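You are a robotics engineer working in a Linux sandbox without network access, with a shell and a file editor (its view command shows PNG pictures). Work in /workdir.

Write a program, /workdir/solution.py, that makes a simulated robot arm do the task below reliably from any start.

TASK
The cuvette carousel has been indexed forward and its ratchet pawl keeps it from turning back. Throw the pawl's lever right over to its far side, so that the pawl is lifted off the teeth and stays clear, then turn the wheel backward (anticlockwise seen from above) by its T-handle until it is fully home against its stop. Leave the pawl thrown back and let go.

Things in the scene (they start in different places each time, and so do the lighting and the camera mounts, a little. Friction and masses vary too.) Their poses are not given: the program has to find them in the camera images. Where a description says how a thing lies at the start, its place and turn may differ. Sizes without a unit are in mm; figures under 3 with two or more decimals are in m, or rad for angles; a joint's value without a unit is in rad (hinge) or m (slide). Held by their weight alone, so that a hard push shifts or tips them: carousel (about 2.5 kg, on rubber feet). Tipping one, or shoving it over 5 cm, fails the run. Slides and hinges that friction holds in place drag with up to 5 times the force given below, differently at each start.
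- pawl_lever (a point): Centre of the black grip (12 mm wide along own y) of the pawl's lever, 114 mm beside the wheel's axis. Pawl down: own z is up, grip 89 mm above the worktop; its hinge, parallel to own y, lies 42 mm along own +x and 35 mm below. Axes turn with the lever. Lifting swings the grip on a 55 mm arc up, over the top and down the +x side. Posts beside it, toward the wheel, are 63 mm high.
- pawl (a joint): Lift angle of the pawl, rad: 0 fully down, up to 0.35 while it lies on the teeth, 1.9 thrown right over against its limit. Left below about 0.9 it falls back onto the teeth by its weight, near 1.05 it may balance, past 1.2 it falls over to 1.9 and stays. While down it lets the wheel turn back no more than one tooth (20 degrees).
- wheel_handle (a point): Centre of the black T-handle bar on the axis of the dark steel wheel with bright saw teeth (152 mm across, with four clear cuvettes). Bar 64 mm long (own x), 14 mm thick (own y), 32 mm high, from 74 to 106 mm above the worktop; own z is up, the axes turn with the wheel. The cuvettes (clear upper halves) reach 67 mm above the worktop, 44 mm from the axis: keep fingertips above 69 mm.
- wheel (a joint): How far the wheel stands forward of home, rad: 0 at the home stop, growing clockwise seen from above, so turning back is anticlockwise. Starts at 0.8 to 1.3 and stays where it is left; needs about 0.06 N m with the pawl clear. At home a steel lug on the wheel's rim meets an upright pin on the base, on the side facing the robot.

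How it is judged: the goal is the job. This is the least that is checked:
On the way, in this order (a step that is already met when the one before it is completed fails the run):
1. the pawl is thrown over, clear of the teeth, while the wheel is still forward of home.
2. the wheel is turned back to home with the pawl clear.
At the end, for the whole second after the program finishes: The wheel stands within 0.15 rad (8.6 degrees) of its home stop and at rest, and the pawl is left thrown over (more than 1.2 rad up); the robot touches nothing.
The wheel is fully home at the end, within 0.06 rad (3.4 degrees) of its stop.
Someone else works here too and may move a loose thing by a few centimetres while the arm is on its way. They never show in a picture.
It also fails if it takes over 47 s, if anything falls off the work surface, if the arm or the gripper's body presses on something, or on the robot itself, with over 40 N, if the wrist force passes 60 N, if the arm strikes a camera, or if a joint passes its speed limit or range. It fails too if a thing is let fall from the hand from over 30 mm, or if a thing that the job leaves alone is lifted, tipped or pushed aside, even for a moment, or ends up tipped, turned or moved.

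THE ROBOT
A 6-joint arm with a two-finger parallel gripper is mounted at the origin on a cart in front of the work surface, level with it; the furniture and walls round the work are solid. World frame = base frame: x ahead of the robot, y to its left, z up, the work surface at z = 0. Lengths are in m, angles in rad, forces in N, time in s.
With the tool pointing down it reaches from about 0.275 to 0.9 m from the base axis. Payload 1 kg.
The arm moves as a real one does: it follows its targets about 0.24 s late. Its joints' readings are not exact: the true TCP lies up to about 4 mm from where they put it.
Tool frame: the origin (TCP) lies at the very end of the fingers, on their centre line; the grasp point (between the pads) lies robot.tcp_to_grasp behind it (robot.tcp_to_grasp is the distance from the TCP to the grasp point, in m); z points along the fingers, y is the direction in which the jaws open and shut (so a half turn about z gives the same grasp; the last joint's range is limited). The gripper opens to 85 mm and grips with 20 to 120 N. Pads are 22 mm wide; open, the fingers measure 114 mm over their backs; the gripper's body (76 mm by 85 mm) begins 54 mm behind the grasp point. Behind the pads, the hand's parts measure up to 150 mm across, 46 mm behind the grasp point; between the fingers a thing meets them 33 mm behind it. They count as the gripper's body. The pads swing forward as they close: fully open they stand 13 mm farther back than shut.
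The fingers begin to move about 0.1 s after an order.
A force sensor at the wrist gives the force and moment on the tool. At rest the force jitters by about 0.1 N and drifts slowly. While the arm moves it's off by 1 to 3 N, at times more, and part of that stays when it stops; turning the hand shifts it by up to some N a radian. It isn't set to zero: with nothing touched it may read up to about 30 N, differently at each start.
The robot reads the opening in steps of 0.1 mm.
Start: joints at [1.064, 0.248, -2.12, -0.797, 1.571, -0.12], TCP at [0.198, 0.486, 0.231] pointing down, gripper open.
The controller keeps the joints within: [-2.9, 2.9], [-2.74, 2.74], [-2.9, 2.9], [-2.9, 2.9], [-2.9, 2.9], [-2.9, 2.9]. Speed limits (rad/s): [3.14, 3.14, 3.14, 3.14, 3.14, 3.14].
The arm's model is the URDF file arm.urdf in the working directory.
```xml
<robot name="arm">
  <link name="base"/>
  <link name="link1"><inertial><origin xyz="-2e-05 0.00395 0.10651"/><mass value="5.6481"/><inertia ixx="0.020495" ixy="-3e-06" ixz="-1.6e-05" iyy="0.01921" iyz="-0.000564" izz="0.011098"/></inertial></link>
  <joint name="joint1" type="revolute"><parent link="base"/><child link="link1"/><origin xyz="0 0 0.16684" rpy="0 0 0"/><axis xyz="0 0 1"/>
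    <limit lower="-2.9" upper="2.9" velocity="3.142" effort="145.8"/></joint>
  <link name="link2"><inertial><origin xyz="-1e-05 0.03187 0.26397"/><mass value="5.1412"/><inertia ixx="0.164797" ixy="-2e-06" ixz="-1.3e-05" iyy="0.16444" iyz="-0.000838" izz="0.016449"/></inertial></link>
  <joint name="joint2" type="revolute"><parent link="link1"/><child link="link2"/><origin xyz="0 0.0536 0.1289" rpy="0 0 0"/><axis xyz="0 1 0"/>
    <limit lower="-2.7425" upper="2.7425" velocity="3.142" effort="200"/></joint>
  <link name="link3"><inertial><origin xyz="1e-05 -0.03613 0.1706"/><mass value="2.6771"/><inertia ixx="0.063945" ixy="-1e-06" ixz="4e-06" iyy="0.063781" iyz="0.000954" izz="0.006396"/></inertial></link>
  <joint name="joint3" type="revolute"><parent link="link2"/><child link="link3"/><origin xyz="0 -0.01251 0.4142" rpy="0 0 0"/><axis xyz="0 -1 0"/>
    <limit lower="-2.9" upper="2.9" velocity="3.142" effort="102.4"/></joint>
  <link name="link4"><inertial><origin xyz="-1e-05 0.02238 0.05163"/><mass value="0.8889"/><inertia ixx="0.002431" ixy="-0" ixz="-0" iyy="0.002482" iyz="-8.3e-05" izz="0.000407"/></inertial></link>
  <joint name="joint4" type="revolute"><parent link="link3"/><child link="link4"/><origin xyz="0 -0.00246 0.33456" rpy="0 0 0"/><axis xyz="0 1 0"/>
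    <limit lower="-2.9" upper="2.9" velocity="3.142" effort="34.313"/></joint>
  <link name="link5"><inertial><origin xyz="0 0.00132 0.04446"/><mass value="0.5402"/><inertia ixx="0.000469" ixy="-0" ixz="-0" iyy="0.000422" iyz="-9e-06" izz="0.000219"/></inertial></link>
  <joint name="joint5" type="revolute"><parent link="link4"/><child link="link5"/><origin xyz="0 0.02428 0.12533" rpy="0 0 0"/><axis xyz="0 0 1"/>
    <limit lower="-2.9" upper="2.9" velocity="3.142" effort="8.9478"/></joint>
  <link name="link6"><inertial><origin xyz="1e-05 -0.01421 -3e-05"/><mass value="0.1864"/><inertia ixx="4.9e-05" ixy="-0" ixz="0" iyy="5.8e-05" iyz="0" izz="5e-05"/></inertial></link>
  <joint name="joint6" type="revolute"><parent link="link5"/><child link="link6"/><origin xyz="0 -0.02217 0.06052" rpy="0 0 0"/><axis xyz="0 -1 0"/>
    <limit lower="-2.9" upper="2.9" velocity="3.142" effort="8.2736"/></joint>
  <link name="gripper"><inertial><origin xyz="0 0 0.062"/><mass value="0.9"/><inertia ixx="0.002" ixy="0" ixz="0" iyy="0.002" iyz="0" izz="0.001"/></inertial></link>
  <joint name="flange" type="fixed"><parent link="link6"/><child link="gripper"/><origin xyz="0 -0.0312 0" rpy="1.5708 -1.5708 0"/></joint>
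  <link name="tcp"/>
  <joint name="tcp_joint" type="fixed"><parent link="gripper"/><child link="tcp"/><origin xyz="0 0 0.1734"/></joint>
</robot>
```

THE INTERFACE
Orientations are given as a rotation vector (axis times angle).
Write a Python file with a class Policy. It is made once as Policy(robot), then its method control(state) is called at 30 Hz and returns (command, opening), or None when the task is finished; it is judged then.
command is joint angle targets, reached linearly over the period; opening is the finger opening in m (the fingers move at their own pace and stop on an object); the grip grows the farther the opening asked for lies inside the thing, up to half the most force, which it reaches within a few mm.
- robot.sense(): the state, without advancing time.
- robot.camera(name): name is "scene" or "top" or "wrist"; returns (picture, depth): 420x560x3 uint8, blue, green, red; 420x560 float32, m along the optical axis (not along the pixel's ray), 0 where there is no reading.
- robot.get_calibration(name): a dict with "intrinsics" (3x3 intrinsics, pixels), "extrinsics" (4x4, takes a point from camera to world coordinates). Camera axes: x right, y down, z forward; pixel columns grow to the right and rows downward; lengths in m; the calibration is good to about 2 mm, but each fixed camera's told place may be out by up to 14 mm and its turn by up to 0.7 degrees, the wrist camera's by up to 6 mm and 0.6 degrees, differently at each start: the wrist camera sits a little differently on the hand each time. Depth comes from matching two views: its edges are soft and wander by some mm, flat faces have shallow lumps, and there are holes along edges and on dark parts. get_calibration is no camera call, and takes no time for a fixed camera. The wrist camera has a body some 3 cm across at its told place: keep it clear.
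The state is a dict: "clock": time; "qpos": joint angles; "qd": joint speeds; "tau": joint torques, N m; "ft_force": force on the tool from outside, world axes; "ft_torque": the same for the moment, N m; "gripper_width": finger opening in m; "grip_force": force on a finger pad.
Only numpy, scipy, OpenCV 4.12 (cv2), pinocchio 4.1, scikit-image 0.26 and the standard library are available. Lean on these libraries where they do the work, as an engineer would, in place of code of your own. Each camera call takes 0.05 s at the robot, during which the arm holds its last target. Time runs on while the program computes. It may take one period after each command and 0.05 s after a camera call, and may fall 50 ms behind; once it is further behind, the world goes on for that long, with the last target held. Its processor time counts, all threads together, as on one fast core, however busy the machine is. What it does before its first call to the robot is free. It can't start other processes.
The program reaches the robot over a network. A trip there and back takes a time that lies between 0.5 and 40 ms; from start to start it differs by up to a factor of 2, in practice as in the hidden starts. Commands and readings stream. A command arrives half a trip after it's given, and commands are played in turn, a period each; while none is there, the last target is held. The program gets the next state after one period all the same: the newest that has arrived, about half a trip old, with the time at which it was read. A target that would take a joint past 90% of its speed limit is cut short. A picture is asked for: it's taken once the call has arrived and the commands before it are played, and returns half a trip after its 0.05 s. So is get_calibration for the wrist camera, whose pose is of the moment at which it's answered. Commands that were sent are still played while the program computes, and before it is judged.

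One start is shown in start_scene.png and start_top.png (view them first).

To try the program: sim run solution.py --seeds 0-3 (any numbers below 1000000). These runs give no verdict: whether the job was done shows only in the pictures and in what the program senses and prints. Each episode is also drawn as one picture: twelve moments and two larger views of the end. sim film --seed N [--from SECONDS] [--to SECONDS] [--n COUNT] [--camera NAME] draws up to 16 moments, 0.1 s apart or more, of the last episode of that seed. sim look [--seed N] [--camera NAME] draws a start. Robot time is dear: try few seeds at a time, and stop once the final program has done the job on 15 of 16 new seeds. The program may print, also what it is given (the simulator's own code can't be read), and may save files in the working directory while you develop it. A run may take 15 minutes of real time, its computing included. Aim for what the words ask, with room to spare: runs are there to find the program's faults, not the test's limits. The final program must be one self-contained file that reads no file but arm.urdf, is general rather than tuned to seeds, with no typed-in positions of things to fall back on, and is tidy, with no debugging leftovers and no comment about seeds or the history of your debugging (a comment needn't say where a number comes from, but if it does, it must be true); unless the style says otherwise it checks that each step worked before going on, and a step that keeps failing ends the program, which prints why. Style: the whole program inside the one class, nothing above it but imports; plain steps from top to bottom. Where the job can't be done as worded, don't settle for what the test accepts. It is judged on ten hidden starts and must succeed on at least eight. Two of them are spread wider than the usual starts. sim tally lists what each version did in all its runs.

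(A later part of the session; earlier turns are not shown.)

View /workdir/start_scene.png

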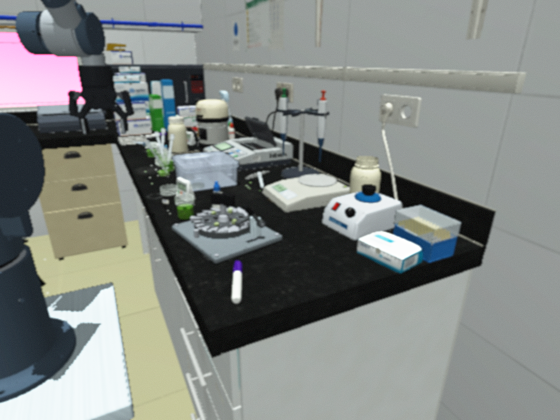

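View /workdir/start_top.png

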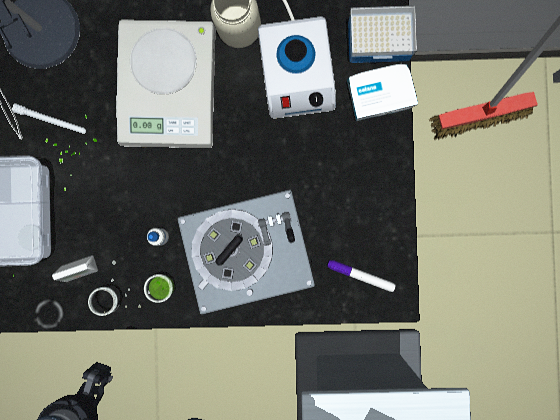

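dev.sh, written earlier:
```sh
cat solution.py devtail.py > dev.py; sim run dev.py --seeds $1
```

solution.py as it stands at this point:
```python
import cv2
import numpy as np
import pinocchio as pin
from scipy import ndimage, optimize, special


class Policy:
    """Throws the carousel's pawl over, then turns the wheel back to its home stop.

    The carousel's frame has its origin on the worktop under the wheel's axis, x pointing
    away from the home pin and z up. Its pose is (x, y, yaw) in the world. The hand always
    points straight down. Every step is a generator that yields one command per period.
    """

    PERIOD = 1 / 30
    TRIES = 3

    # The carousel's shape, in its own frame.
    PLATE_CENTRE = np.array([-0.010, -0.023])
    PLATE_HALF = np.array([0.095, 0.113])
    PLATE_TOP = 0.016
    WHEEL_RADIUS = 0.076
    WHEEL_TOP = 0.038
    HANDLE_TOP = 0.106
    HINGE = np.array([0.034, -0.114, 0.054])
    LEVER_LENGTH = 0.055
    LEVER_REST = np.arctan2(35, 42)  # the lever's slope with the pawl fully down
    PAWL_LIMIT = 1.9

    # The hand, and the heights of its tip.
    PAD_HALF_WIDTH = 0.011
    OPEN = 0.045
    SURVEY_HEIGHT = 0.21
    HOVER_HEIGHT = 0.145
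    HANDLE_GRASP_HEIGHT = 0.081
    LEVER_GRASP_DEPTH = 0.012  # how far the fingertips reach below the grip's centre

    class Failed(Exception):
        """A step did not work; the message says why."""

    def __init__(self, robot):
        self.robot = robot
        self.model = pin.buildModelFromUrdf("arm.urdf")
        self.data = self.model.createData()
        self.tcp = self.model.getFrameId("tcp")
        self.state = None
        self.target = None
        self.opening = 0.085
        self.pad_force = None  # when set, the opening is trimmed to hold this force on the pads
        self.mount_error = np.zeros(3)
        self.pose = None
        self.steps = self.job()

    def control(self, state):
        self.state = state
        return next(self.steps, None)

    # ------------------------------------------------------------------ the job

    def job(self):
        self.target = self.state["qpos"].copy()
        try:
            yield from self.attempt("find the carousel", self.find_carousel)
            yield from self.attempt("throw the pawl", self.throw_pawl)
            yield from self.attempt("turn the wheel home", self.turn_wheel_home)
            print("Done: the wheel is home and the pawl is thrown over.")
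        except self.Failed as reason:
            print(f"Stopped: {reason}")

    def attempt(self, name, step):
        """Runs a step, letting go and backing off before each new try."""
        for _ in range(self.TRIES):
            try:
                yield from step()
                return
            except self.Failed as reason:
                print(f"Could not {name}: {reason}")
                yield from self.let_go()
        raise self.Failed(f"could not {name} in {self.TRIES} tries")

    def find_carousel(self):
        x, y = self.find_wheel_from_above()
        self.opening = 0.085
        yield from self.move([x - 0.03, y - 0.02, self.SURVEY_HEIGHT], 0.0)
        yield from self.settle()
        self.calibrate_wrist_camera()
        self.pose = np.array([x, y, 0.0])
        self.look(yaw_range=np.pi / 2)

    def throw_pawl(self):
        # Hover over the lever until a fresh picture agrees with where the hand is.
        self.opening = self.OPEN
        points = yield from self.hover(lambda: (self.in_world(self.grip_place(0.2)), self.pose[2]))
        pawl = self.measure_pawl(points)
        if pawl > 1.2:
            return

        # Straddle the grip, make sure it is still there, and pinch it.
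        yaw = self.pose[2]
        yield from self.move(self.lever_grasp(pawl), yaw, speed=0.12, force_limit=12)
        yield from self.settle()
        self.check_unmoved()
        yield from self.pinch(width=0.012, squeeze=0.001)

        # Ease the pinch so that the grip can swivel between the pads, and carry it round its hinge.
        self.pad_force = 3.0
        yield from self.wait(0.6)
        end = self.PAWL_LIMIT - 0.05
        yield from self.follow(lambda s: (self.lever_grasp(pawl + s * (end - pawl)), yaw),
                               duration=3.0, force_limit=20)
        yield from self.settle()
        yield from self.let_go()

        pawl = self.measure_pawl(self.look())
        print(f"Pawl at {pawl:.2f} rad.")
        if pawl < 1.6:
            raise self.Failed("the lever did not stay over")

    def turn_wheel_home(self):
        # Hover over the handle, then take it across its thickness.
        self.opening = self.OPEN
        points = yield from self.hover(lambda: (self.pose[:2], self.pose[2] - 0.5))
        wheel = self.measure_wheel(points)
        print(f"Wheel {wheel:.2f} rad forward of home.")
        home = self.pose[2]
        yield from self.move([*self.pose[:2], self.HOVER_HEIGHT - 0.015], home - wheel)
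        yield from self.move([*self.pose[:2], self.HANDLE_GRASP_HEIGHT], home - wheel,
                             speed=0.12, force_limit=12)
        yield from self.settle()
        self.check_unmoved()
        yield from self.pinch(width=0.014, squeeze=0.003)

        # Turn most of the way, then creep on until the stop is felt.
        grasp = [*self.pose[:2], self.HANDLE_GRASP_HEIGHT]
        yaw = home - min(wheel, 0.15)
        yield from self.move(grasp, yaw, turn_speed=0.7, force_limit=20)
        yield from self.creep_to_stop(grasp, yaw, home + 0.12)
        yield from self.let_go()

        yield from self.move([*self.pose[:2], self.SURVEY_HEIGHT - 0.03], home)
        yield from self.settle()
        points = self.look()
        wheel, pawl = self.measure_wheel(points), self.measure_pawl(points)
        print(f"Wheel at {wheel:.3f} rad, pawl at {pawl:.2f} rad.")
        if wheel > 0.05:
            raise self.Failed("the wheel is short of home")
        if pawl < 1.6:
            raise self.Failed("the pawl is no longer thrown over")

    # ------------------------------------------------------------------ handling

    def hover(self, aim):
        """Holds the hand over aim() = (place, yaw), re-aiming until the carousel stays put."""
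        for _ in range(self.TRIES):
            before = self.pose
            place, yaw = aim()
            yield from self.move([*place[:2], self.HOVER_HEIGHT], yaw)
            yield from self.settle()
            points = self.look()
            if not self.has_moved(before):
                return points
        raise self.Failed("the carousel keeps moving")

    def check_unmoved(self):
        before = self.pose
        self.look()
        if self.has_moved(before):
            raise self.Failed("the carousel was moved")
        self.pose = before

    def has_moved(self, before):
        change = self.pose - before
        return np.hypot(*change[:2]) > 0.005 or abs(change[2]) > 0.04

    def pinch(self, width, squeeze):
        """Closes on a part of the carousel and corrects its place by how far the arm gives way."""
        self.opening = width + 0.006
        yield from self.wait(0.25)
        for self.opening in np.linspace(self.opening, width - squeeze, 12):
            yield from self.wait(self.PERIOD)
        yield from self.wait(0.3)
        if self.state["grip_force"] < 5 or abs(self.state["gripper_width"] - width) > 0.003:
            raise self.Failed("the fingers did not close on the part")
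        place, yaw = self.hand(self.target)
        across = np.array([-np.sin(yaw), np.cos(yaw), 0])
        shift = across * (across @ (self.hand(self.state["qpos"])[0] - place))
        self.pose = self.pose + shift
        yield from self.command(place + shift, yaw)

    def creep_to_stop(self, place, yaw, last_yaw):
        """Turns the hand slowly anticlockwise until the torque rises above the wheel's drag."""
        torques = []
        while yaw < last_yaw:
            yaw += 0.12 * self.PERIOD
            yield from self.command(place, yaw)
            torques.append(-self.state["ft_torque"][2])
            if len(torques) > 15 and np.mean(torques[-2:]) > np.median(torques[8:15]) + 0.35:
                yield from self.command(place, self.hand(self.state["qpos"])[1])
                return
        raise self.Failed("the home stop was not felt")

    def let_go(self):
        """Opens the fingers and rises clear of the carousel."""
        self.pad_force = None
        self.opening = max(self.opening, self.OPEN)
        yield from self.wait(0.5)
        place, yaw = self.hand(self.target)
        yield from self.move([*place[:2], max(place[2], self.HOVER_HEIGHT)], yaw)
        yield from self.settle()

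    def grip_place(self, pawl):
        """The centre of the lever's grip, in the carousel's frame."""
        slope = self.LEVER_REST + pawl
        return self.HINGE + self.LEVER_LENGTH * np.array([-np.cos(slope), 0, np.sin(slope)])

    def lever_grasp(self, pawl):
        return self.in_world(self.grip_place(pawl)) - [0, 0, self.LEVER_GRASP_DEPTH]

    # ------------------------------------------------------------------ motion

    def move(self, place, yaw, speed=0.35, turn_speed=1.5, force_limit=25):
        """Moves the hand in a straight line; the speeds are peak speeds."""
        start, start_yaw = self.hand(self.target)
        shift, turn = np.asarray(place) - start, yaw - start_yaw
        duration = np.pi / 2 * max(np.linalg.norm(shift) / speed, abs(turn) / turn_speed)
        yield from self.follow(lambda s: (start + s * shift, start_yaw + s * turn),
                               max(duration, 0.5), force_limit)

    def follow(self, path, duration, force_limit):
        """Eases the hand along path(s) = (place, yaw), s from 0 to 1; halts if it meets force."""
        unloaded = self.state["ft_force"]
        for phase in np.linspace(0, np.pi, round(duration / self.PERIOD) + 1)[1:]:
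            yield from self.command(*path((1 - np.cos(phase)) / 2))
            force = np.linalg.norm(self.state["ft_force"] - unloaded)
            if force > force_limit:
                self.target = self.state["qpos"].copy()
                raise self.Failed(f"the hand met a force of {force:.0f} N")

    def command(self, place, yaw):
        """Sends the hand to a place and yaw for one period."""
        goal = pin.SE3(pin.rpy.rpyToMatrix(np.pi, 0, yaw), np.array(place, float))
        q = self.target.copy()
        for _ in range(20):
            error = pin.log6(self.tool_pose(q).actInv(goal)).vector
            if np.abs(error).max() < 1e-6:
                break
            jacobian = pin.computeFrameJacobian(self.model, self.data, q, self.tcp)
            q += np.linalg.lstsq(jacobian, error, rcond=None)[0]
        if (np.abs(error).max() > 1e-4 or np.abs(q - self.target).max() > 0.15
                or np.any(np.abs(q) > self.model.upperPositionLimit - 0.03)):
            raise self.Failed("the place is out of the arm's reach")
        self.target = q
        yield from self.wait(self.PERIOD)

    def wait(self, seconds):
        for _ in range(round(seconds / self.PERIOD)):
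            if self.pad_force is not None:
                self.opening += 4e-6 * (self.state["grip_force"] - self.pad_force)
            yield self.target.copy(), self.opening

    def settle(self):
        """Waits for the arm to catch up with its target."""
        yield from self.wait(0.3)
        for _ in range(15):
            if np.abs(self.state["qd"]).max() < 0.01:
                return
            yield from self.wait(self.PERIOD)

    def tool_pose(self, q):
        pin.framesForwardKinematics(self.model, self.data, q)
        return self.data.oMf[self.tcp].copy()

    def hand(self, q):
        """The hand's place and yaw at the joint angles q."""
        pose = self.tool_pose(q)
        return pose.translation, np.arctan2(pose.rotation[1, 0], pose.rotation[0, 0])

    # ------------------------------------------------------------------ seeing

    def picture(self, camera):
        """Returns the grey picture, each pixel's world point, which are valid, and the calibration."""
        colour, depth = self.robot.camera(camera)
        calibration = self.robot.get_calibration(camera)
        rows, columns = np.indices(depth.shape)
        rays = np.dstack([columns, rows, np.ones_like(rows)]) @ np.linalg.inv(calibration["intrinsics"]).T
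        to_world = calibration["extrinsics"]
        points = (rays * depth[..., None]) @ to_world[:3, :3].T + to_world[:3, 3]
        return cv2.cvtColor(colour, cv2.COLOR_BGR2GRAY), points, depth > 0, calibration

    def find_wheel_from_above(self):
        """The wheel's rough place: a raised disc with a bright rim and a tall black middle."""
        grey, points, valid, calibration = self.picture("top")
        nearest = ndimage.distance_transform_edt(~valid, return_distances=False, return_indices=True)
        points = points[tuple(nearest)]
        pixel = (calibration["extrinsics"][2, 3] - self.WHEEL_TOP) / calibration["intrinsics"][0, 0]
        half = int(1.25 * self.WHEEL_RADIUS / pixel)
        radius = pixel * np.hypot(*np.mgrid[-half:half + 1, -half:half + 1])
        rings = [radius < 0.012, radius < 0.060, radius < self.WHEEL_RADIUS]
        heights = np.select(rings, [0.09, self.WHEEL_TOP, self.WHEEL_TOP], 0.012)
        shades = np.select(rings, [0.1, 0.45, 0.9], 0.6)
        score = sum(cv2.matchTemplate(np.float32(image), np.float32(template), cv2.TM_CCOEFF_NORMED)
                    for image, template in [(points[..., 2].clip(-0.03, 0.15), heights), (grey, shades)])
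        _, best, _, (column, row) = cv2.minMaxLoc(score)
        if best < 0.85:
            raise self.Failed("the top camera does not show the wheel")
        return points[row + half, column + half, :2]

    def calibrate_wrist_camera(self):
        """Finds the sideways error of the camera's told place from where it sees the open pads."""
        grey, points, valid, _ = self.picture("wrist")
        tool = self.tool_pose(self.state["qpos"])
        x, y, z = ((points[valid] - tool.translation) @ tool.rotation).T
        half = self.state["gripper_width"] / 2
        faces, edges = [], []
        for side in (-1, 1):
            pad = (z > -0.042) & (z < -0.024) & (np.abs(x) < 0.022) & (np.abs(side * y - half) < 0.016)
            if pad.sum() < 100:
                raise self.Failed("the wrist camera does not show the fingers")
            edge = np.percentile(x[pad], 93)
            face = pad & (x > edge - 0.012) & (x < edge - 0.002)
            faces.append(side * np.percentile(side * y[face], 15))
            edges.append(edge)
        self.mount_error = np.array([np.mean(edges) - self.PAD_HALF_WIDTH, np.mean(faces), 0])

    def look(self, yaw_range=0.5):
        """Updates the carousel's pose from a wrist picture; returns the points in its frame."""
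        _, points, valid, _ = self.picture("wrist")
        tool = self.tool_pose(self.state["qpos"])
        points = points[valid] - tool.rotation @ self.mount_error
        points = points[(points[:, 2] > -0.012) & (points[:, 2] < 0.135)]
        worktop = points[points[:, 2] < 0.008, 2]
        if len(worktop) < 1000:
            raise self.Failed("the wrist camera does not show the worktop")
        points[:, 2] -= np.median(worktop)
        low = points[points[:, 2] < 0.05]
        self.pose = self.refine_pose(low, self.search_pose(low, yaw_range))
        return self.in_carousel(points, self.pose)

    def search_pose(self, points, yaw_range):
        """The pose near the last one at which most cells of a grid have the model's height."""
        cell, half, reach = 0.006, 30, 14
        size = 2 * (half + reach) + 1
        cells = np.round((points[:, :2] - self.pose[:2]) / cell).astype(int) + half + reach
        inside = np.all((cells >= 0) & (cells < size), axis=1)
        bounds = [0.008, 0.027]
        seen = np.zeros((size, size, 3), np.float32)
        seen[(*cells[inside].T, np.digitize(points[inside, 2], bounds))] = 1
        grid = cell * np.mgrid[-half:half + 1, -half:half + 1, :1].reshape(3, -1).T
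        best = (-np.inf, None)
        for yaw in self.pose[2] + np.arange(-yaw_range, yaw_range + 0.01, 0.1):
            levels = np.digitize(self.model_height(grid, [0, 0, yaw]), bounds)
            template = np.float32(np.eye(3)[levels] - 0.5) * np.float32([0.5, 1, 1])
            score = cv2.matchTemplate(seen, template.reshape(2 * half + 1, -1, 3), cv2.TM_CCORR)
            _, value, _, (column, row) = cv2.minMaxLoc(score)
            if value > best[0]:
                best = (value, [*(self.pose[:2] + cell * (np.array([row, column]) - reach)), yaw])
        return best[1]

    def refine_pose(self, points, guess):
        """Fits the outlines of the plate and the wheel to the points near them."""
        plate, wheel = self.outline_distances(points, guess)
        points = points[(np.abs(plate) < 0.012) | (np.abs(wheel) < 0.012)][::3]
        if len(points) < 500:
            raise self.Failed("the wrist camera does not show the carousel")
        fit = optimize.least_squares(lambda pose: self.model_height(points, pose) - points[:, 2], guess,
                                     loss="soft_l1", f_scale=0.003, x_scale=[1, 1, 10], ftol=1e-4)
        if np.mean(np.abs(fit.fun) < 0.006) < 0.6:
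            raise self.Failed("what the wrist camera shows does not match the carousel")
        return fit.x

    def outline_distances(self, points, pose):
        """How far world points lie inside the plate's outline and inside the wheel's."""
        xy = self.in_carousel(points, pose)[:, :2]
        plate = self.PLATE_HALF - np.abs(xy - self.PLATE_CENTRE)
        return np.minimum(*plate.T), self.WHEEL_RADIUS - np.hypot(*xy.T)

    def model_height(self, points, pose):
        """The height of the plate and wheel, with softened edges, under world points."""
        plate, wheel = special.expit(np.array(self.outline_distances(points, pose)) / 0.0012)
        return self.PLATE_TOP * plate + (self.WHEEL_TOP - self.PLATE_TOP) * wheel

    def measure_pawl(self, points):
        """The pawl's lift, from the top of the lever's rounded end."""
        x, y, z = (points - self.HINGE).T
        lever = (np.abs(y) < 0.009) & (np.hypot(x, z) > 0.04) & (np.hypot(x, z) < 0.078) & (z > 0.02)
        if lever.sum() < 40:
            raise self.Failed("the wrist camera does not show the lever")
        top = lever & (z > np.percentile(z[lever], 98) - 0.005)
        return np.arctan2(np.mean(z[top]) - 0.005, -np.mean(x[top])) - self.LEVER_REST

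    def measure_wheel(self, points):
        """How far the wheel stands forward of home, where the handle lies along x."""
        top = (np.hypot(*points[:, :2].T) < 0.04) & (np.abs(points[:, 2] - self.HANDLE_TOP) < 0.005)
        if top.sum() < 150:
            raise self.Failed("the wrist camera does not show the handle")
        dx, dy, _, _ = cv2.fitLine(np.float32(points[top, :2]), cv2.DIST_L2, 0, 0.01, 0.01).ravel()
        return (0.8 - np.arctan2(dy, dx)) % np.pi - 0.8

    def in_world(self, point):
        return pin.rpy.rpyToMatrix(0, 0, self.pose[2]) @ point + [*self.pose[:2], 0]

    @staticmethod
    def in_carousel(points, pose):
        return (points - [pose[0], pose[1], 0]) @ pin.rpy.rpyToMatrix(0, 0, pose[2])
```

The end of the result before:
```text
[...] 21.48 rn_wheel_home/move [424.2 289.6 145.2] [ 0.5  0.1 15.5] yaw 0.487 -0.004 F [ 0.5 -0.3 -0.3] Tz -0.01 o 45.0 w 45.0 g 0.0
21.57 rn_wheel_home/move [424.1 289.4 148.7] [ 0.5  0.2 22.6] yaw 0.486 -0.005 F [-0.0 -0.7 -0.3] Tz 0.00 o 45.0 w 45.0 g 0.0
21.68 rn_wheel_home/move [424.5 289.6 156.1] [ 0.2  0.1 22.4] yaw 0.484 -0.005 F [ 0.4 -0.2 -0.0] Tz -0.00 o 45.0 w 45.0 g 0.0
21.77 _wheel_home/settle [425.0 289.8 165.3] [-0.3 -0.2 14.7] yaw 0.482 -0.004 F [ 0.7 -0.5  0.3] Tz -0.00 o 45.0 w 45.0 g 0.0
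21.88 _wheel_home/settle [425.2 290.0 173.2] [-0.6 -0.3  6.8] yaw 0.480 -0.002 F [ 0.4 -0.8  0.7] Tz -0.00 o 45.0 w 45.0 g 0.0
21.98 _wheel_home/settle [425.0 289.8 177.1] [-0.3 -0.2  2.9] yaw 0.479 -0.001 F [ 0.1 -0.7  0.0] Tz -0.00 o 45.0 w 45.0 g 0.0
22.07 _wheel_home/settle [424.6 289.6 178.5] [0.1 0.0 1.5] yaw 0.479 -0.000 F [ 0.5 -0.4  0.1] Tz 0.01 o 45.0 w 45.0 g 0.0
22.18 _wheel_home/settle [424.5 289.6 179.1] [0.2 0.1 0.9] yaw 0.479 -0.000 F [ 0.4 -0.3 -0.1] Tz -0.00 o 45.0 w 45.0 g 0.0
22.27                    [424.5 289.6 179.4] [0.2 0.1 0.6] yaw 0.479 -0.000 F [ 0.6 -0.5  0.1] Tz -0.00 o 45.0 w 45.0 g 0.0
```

```bash
cd /workdir; sim film --seed 1 --from 5 --to 23.7 --n 12 --camera wrist
```

View /workdir/pics/film_7_1.png

```text
picture: /workdir/pics/part_0_1.png
```

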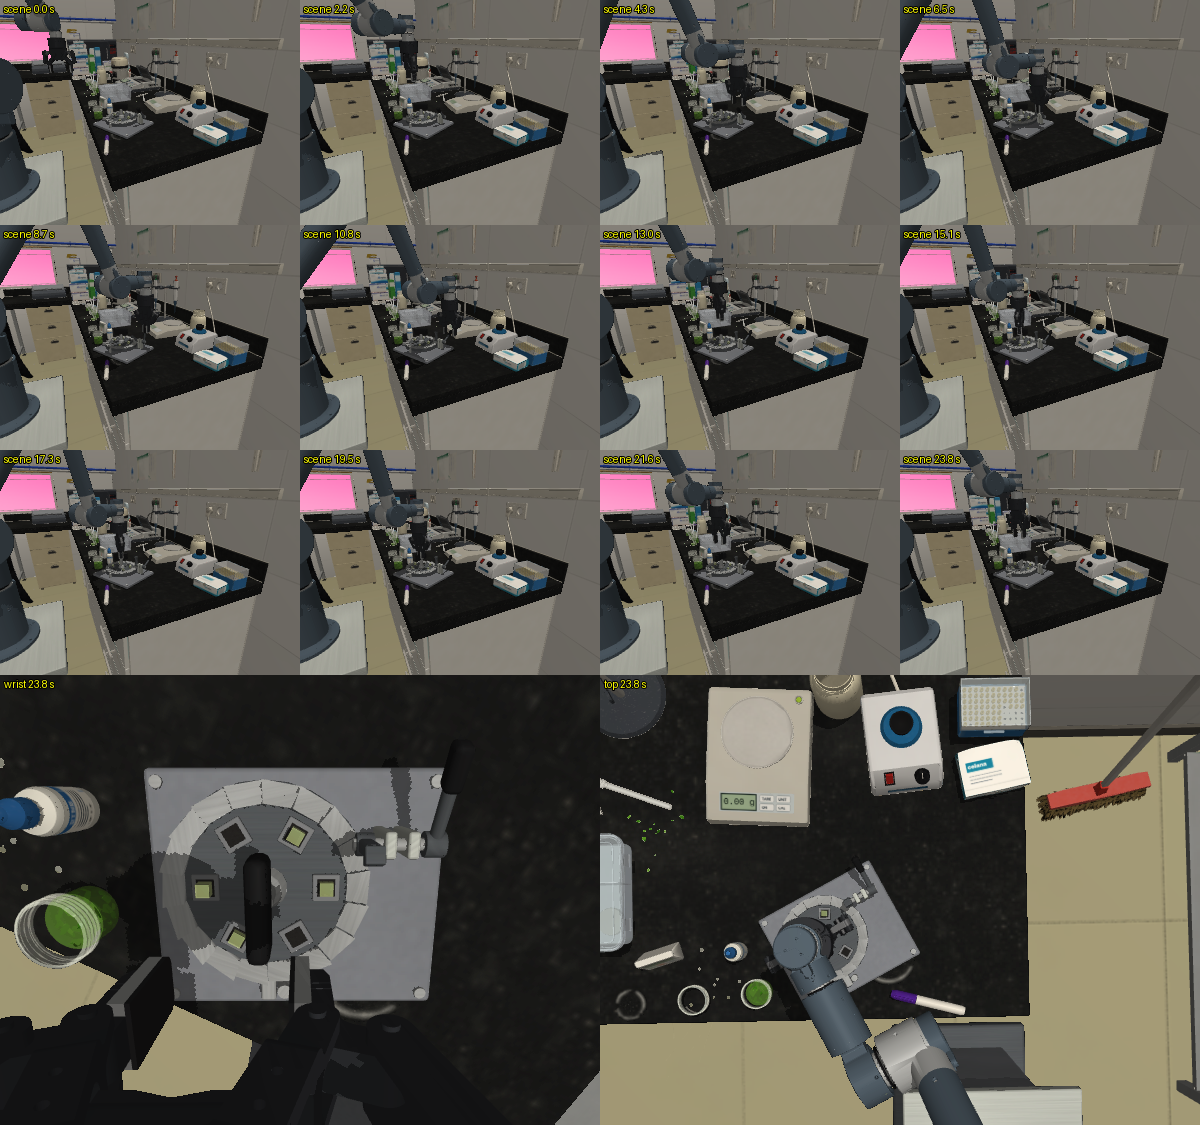

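```bash
cd /workdir; python - <<'E'
s=open('solution.py').read()
a=s.index("    def job(self)");b=s.index("    def hover(")
s=s[:a]+'''    def job(self):
        self.target = self.state["qpos"].copy()
        self.start = self.hand(self.target)
        try:
            yield from self.attempt("find the carousel", self.find_carousel)
            yield from self.attempt("throw the pawl", self.throw_pawl)
            yield from self.attempt("turn the wheel home", self.turn_wheel_home)
            self.check_pawl_thrown()
            print("Done: the wheel is home and the pawl is thrown over.")
        except self.Failed as reason:
            print(f"Stopped: {reason}")

    def attempt(self, name, step):
        """Runs a step, letting go and backing off after each failed try."""
        for _ in range(self.TRIES):
            if self.state["clock"] > self.LAST_TRY_TIME:
                raise self.Failed(f"no time is left to {name}")
            try:
                yield from step()
                return
            except self.Failed as reason:
                print(f"Could not {name}: {reason}")
                yield from self.let_go()
        raise self.Failed(f"could not {name} in {self.TRIES} tries")

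    def find_carousel(self):
        # Get a rough place from the top camera, with the arm out of its view.
        self.opening = self.WIDE_OPEN
        yield from self.move(*self.start)
        x, y = self.find_wheel_from_above()

        # Get the exact place and turn from the wrist camera.
        yield from self.move([x - 0.03, y - 0.02, self.SURVEY_HEIGHT], 0.0)
        yield from self.settle()
        self.calibrate_wrist_camera()
        self.pose = np.array([x, y, 0.0])
        self.look(yaw_range=np.pi / 2)

    def throw_pawl(self):
        # Hover over the lever and see how it lies.
        self.opening = self.OPEN
        points = yield from self.hover(lambda: (self.lever_grasp(0.2), self.pose[2]))
        pawl = self.measure_pawl(points)
        if pawl > self.PAWL_THROWN:
            return

        # Straddle the grip, make sure it is still there, and pinch it.
        yaw = self.pose[2]
        yield from self.move(self.lever_grasp(pawl), yaw, speed=0.12, force_limit=12)
        yield from self.settle()
        self.check_unmoved()
        yield from self.pinch(width=0.012, squeeze=0.001)

        # Ease the pinch so that the grip can swivel between the pads, and carry it round its hinge.
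        self.pad_force = 3.0
        yield from self.wait(0.6)
        end = self.PAWL_LIMIT - 0.05
        yield from self.follow(lambda s: (self.lever_grasp(pawl + s * (end - pawl)), yaw),
                               duration=3.0, force_limit=20)
        yield from self.settle()
        yield from self.let_go()
        self.check_pawl_thrown()

    def turn_wheel_home(self):
        # Hover over the handle and see how far the wheel stands forward.
        self.opening = self.OPEN
        points = yield from self.hover(lambda: (self.pose[:2], self.pose[2] - 0.5))
        wheel = self.measure_wheel(points)
        print(f"Wheel at {wheel:.2f} rad.")

        # Straddle the handle, make sure it is still there, and grip it.
        home = self.pose[2]
        yield from self.move([*self.pose[:2], self.HOVER_HEIGHT - 0.01], home - wheel)
        grasp = np.array([*self.pose[:2], self.HANDLE_GRASP_HEIGHT])
        yield from self.move(grasp, home - wheel, speed=0.12, force_limit=12)
        yield from self.settle()
        self.check_unmoved()
        unloaded = self.state["ft_force"]
        yield from self.pinch(width=0.014, squeeze=0.002)

        # Turn it to its stop, let go, and look at the result from above.
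        yield from self.turn_to_stop(home, unloaded)
        yield from self.let_go(height=self.SURVEY_HEIGHT - 0.03)
        wheel = self.measure_wheel(self.look())
        print(f"Wheel at {wheel:.3f} rad.")
        if wheel > 0.045:
            raise self.Failed("the wheel is short of home")

    # ------------------------------------------------------------------ handling

'''+s[b:]
s=s.replace('''    def has_moved(''','''    def check_pawl_thrown(self):
        pawl = self.measure_pawl(self.look())
        print(f"Pawl at {pawl:.2f} rad.")
        if pawl < self.PAWL_THROWN:
            raise self.Failed("the lever is not thrown over")

    def has_moved(''')
a=s.index("    def creep_to_stop");b=s.index("    def grip_place")
s=s[:a]+'''    def turn_to_stop(self, home, unloaded):
        """Turns the held handle anticlockwise, slowing near home, until the stop is felt.

        The hand gives way to side force, which keeps it centred on the wheel's axis.
        """
        place, yaw = self.hand(self.target)
        speed = 0.0
        drag = self.state["ft_torque"][2]
        while drag - self.state["ft_torque"][2] < 0.4:
            force = self.state["ft_force"] - unloaded
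            if np.linalg.norm(force) > 30:
                raise self.Failed(f"the hand met a force of {np.linalg.norm(force):.0f} N")
            if yaw > home + 0.15:
                raise self.Failed("the home stop was not felt")
            speed = min(speed + 0.04, np.clip(2.5 * (home - 0.05 - yaw), 0.1, 0.6))
            yaw += speed * self.PERIOD
            place += 5e-6 * force
            drag += 0.03 * (self.state["ft_torque"][2] - drag)
            yield from self.command(place, yaw)

        # Take the strain off the stop before the fingers open.
        _, yaw = self.hand(self.state["qpos"])
        yield from self.command(place, yaw - 0.005)
        yield from self.wait(0.3)

    def let_go(self, height=HOVER_HEIGHT):
        """Opens the fingers and rises clear of the carousel."""
        self.pad_force = None
        self.opening = max(self.opening, self.OPEN)
        yield from self.wait(0.5)
        place, yaw = self.hand(self.target)
        yield from self.move([*place[:2], max(place[2], height)], yaw)
        yield from self.settle()

'''+s[b:]
a=s.index("    def grip_place");b=s.index("    # ------------------------------------------------------------------ motion")
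s=s[:a]+'''    def lever_grasp(self, pawl):
        """Where the hand's tip is when it holds the lever's grip at this lift of the pawl."""
        slope = self.LEVER_REST + pawl
        grip = self.HINGE + self.LEVER_LENGTH * np.array([-np.cos(slope), 0, np.sin(slope)])
        return self.in_world(grip) - [0, 0, self.LEVER_GRASP_DEPTH]

'''+s[b:]
s=s.replace("    TRIES = 3\n","    TRIES = 3\n    LAST_TRY_TIME = 36.0\n").replace("    PAWL_LIMIT = 1.9\n","    PAWL_LIMIT = 1.9\n    PAWL_THROWN = 1.6\n").replace("    OPEN = 0.045\n","    WIDE_OPEN = 0.085\n    OPEN = 0.045\n").replace("        self.opening = 0.085\n","        self.opening = self.WIDE_OPEN\n").replace("        self.target = None\n","        self.target = None\n        self.start = None\n")
s=s.replace('''        grey, points, valid, _ = self.picture("wrist")''','''        _, points, valid, _ = self.picture("wrist")''')
open('solution.py','w').write(s)
E
bash dev.sh 2-5
```

```text
seed 2: ran (24.74 s, 1.09 s of it while the program computed)
  peaks (forces smoothed over 0.04 s; joint_speed as a share of its limit): {'wrist_N': 11.97, 'joint_speed': 0.49}
  printed:
      look 3.25 [ 0.5266  0.1106 -0.3111]
      look 4.76 [ 0.5272  0.1115 -0.3103]
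      look 6.23 [ 0.5273  0.1117 -0.3112]
      look 12.93 [ 0.5278  0.1117 -0.3124]
    Pawl at 1.88 rad.
      look 14.42 [ 0.5263  0.1117 -0.313 ]
    Wheel at 1.10 rad.
      look 16.4 [ 0.5269  0.1115 -0.32  ]
      look 23.12 [ 0.5261  0.1114 -0.311 ]
    Wheel at 0.011 rad.
      look 23.12 [ 0.5261  0.1113 -0.3115]
    Pawl at 1.87 rad.
    Done: the wheel is home and the pawl is thrown over.
    data/r_0.44332.pkl [-0.00468829  0.00093287  0.        ]
seed 3: ran (23.95 s, 1.11 s of it while the program computed)
  peaks (forces smoothed over 0.04 s; joint_speed as a share of its limit): {'wrist_N': 11.21, 'joint_speed': 0.48}
  printed:
      look 2.92 [0.4699 0.1904 0.0222]
      look 4.33 [0.4701 0.19   0.0245]
      look 5.83 [0.4701 0.1896 0.0295]
      look 12.5 [0.4698 0.1904 0.028 ]
    Pawl at 1.86 rad.
      look 13.99 [0.4703 0.1899 0.0204]
    Wheel at 0.85 rad.
      look 15.88 [0.4711 0.1889 0.0168]
      look 22.3 [0.469  0.1902 0.0309]
    Wheel at 0.011 rad.
      look 22.3 [0.4689 0.19   0.0317]
    Pawl at 1.88 rad.
    Done: the wheel is home and the pawl is thrown over.
    data/r_0.45764.pkl [-0.00016319  0.00023027  0.        ]
seed 4: ran (23.87 s, 1.07 s of it while the program computed)
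  peaks (forces smoothed over 0.04 s; joint_speed as a share of its limit): {'wrist_N': 10.54, 'joint_speed': 0.46}
  printed:
      look 2.73 [0.4852 0.2302 0.249 ]
      look 4.33 [0.4851 0.2298 0.2541]
      look 5.77 [0.4851 0.2295 0.2565]
      look 12.45 [0.4852 0.2295 0.251 ]
    Pawl at 1.88 rad.
      look 13.93 [0.4853 0.2303 0.2527]
    Wheel at 0.98 rad.
      look 15.84 [0.4866 0.2296 0.2444]
      look 22.26 [0.4846 0.2297 0.255 ]
    Wheel at 0.002 rad.
      look 22.26 [0.4846 0.2298 0.2554]
    Pawl at 1.88 rad.
    Done: the wheel is home and the pawl is thrown over.
    data/r_0.45387.pkl [7.30345185e-04 6.52657565e-05 0.00000000e+00]
seed 5: ran (24.82 s, 0.92 s of it while the program computed)
  peaks (forces smoothed over 0.04 s; joint_speed as a share of its limit): {'wrist_N': 10.68, 'joint_speed': 0.45}
  printed:
      look 3.02 [0.5218 0.1764 0.1615]
      look 4.5 [0.5223 0.1768 0.1642]
      look 5.88 [0.5222 0.1768 0.1676]
      look 12.57 [0.5221 0.1781 0.1655]
    Pawl at 1.88 rad.
      look 14.04 [0.5216 0.1767 0.1577]
    Wheel at 1.23 rad.
      look 16.14 [0.5223 0.1759 0.1511]
      look 23.18 [0.5206 0.1765 0.1702]
    Wheel at 0.019 rad.
      look 23.18 [0.5206 0.1765 0.1674]
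    Pawl at 1.87 rad.
    Done: the wheel is home and the pawl is thrown over.
    data/r_0.43080.pkl [0.00382675 0.00157332 0.        ]
seed 2 drawn, picture: /workdir/pics/film_11_2.png
seed 3 drawn, picture: /workdir/pics/film_11_3.png
seed 4 drawn, picture: /workdir/pics/film_11_4.png
seed 5 drawn, picture: /workdir/pics/film_11_5.png
4 run
```

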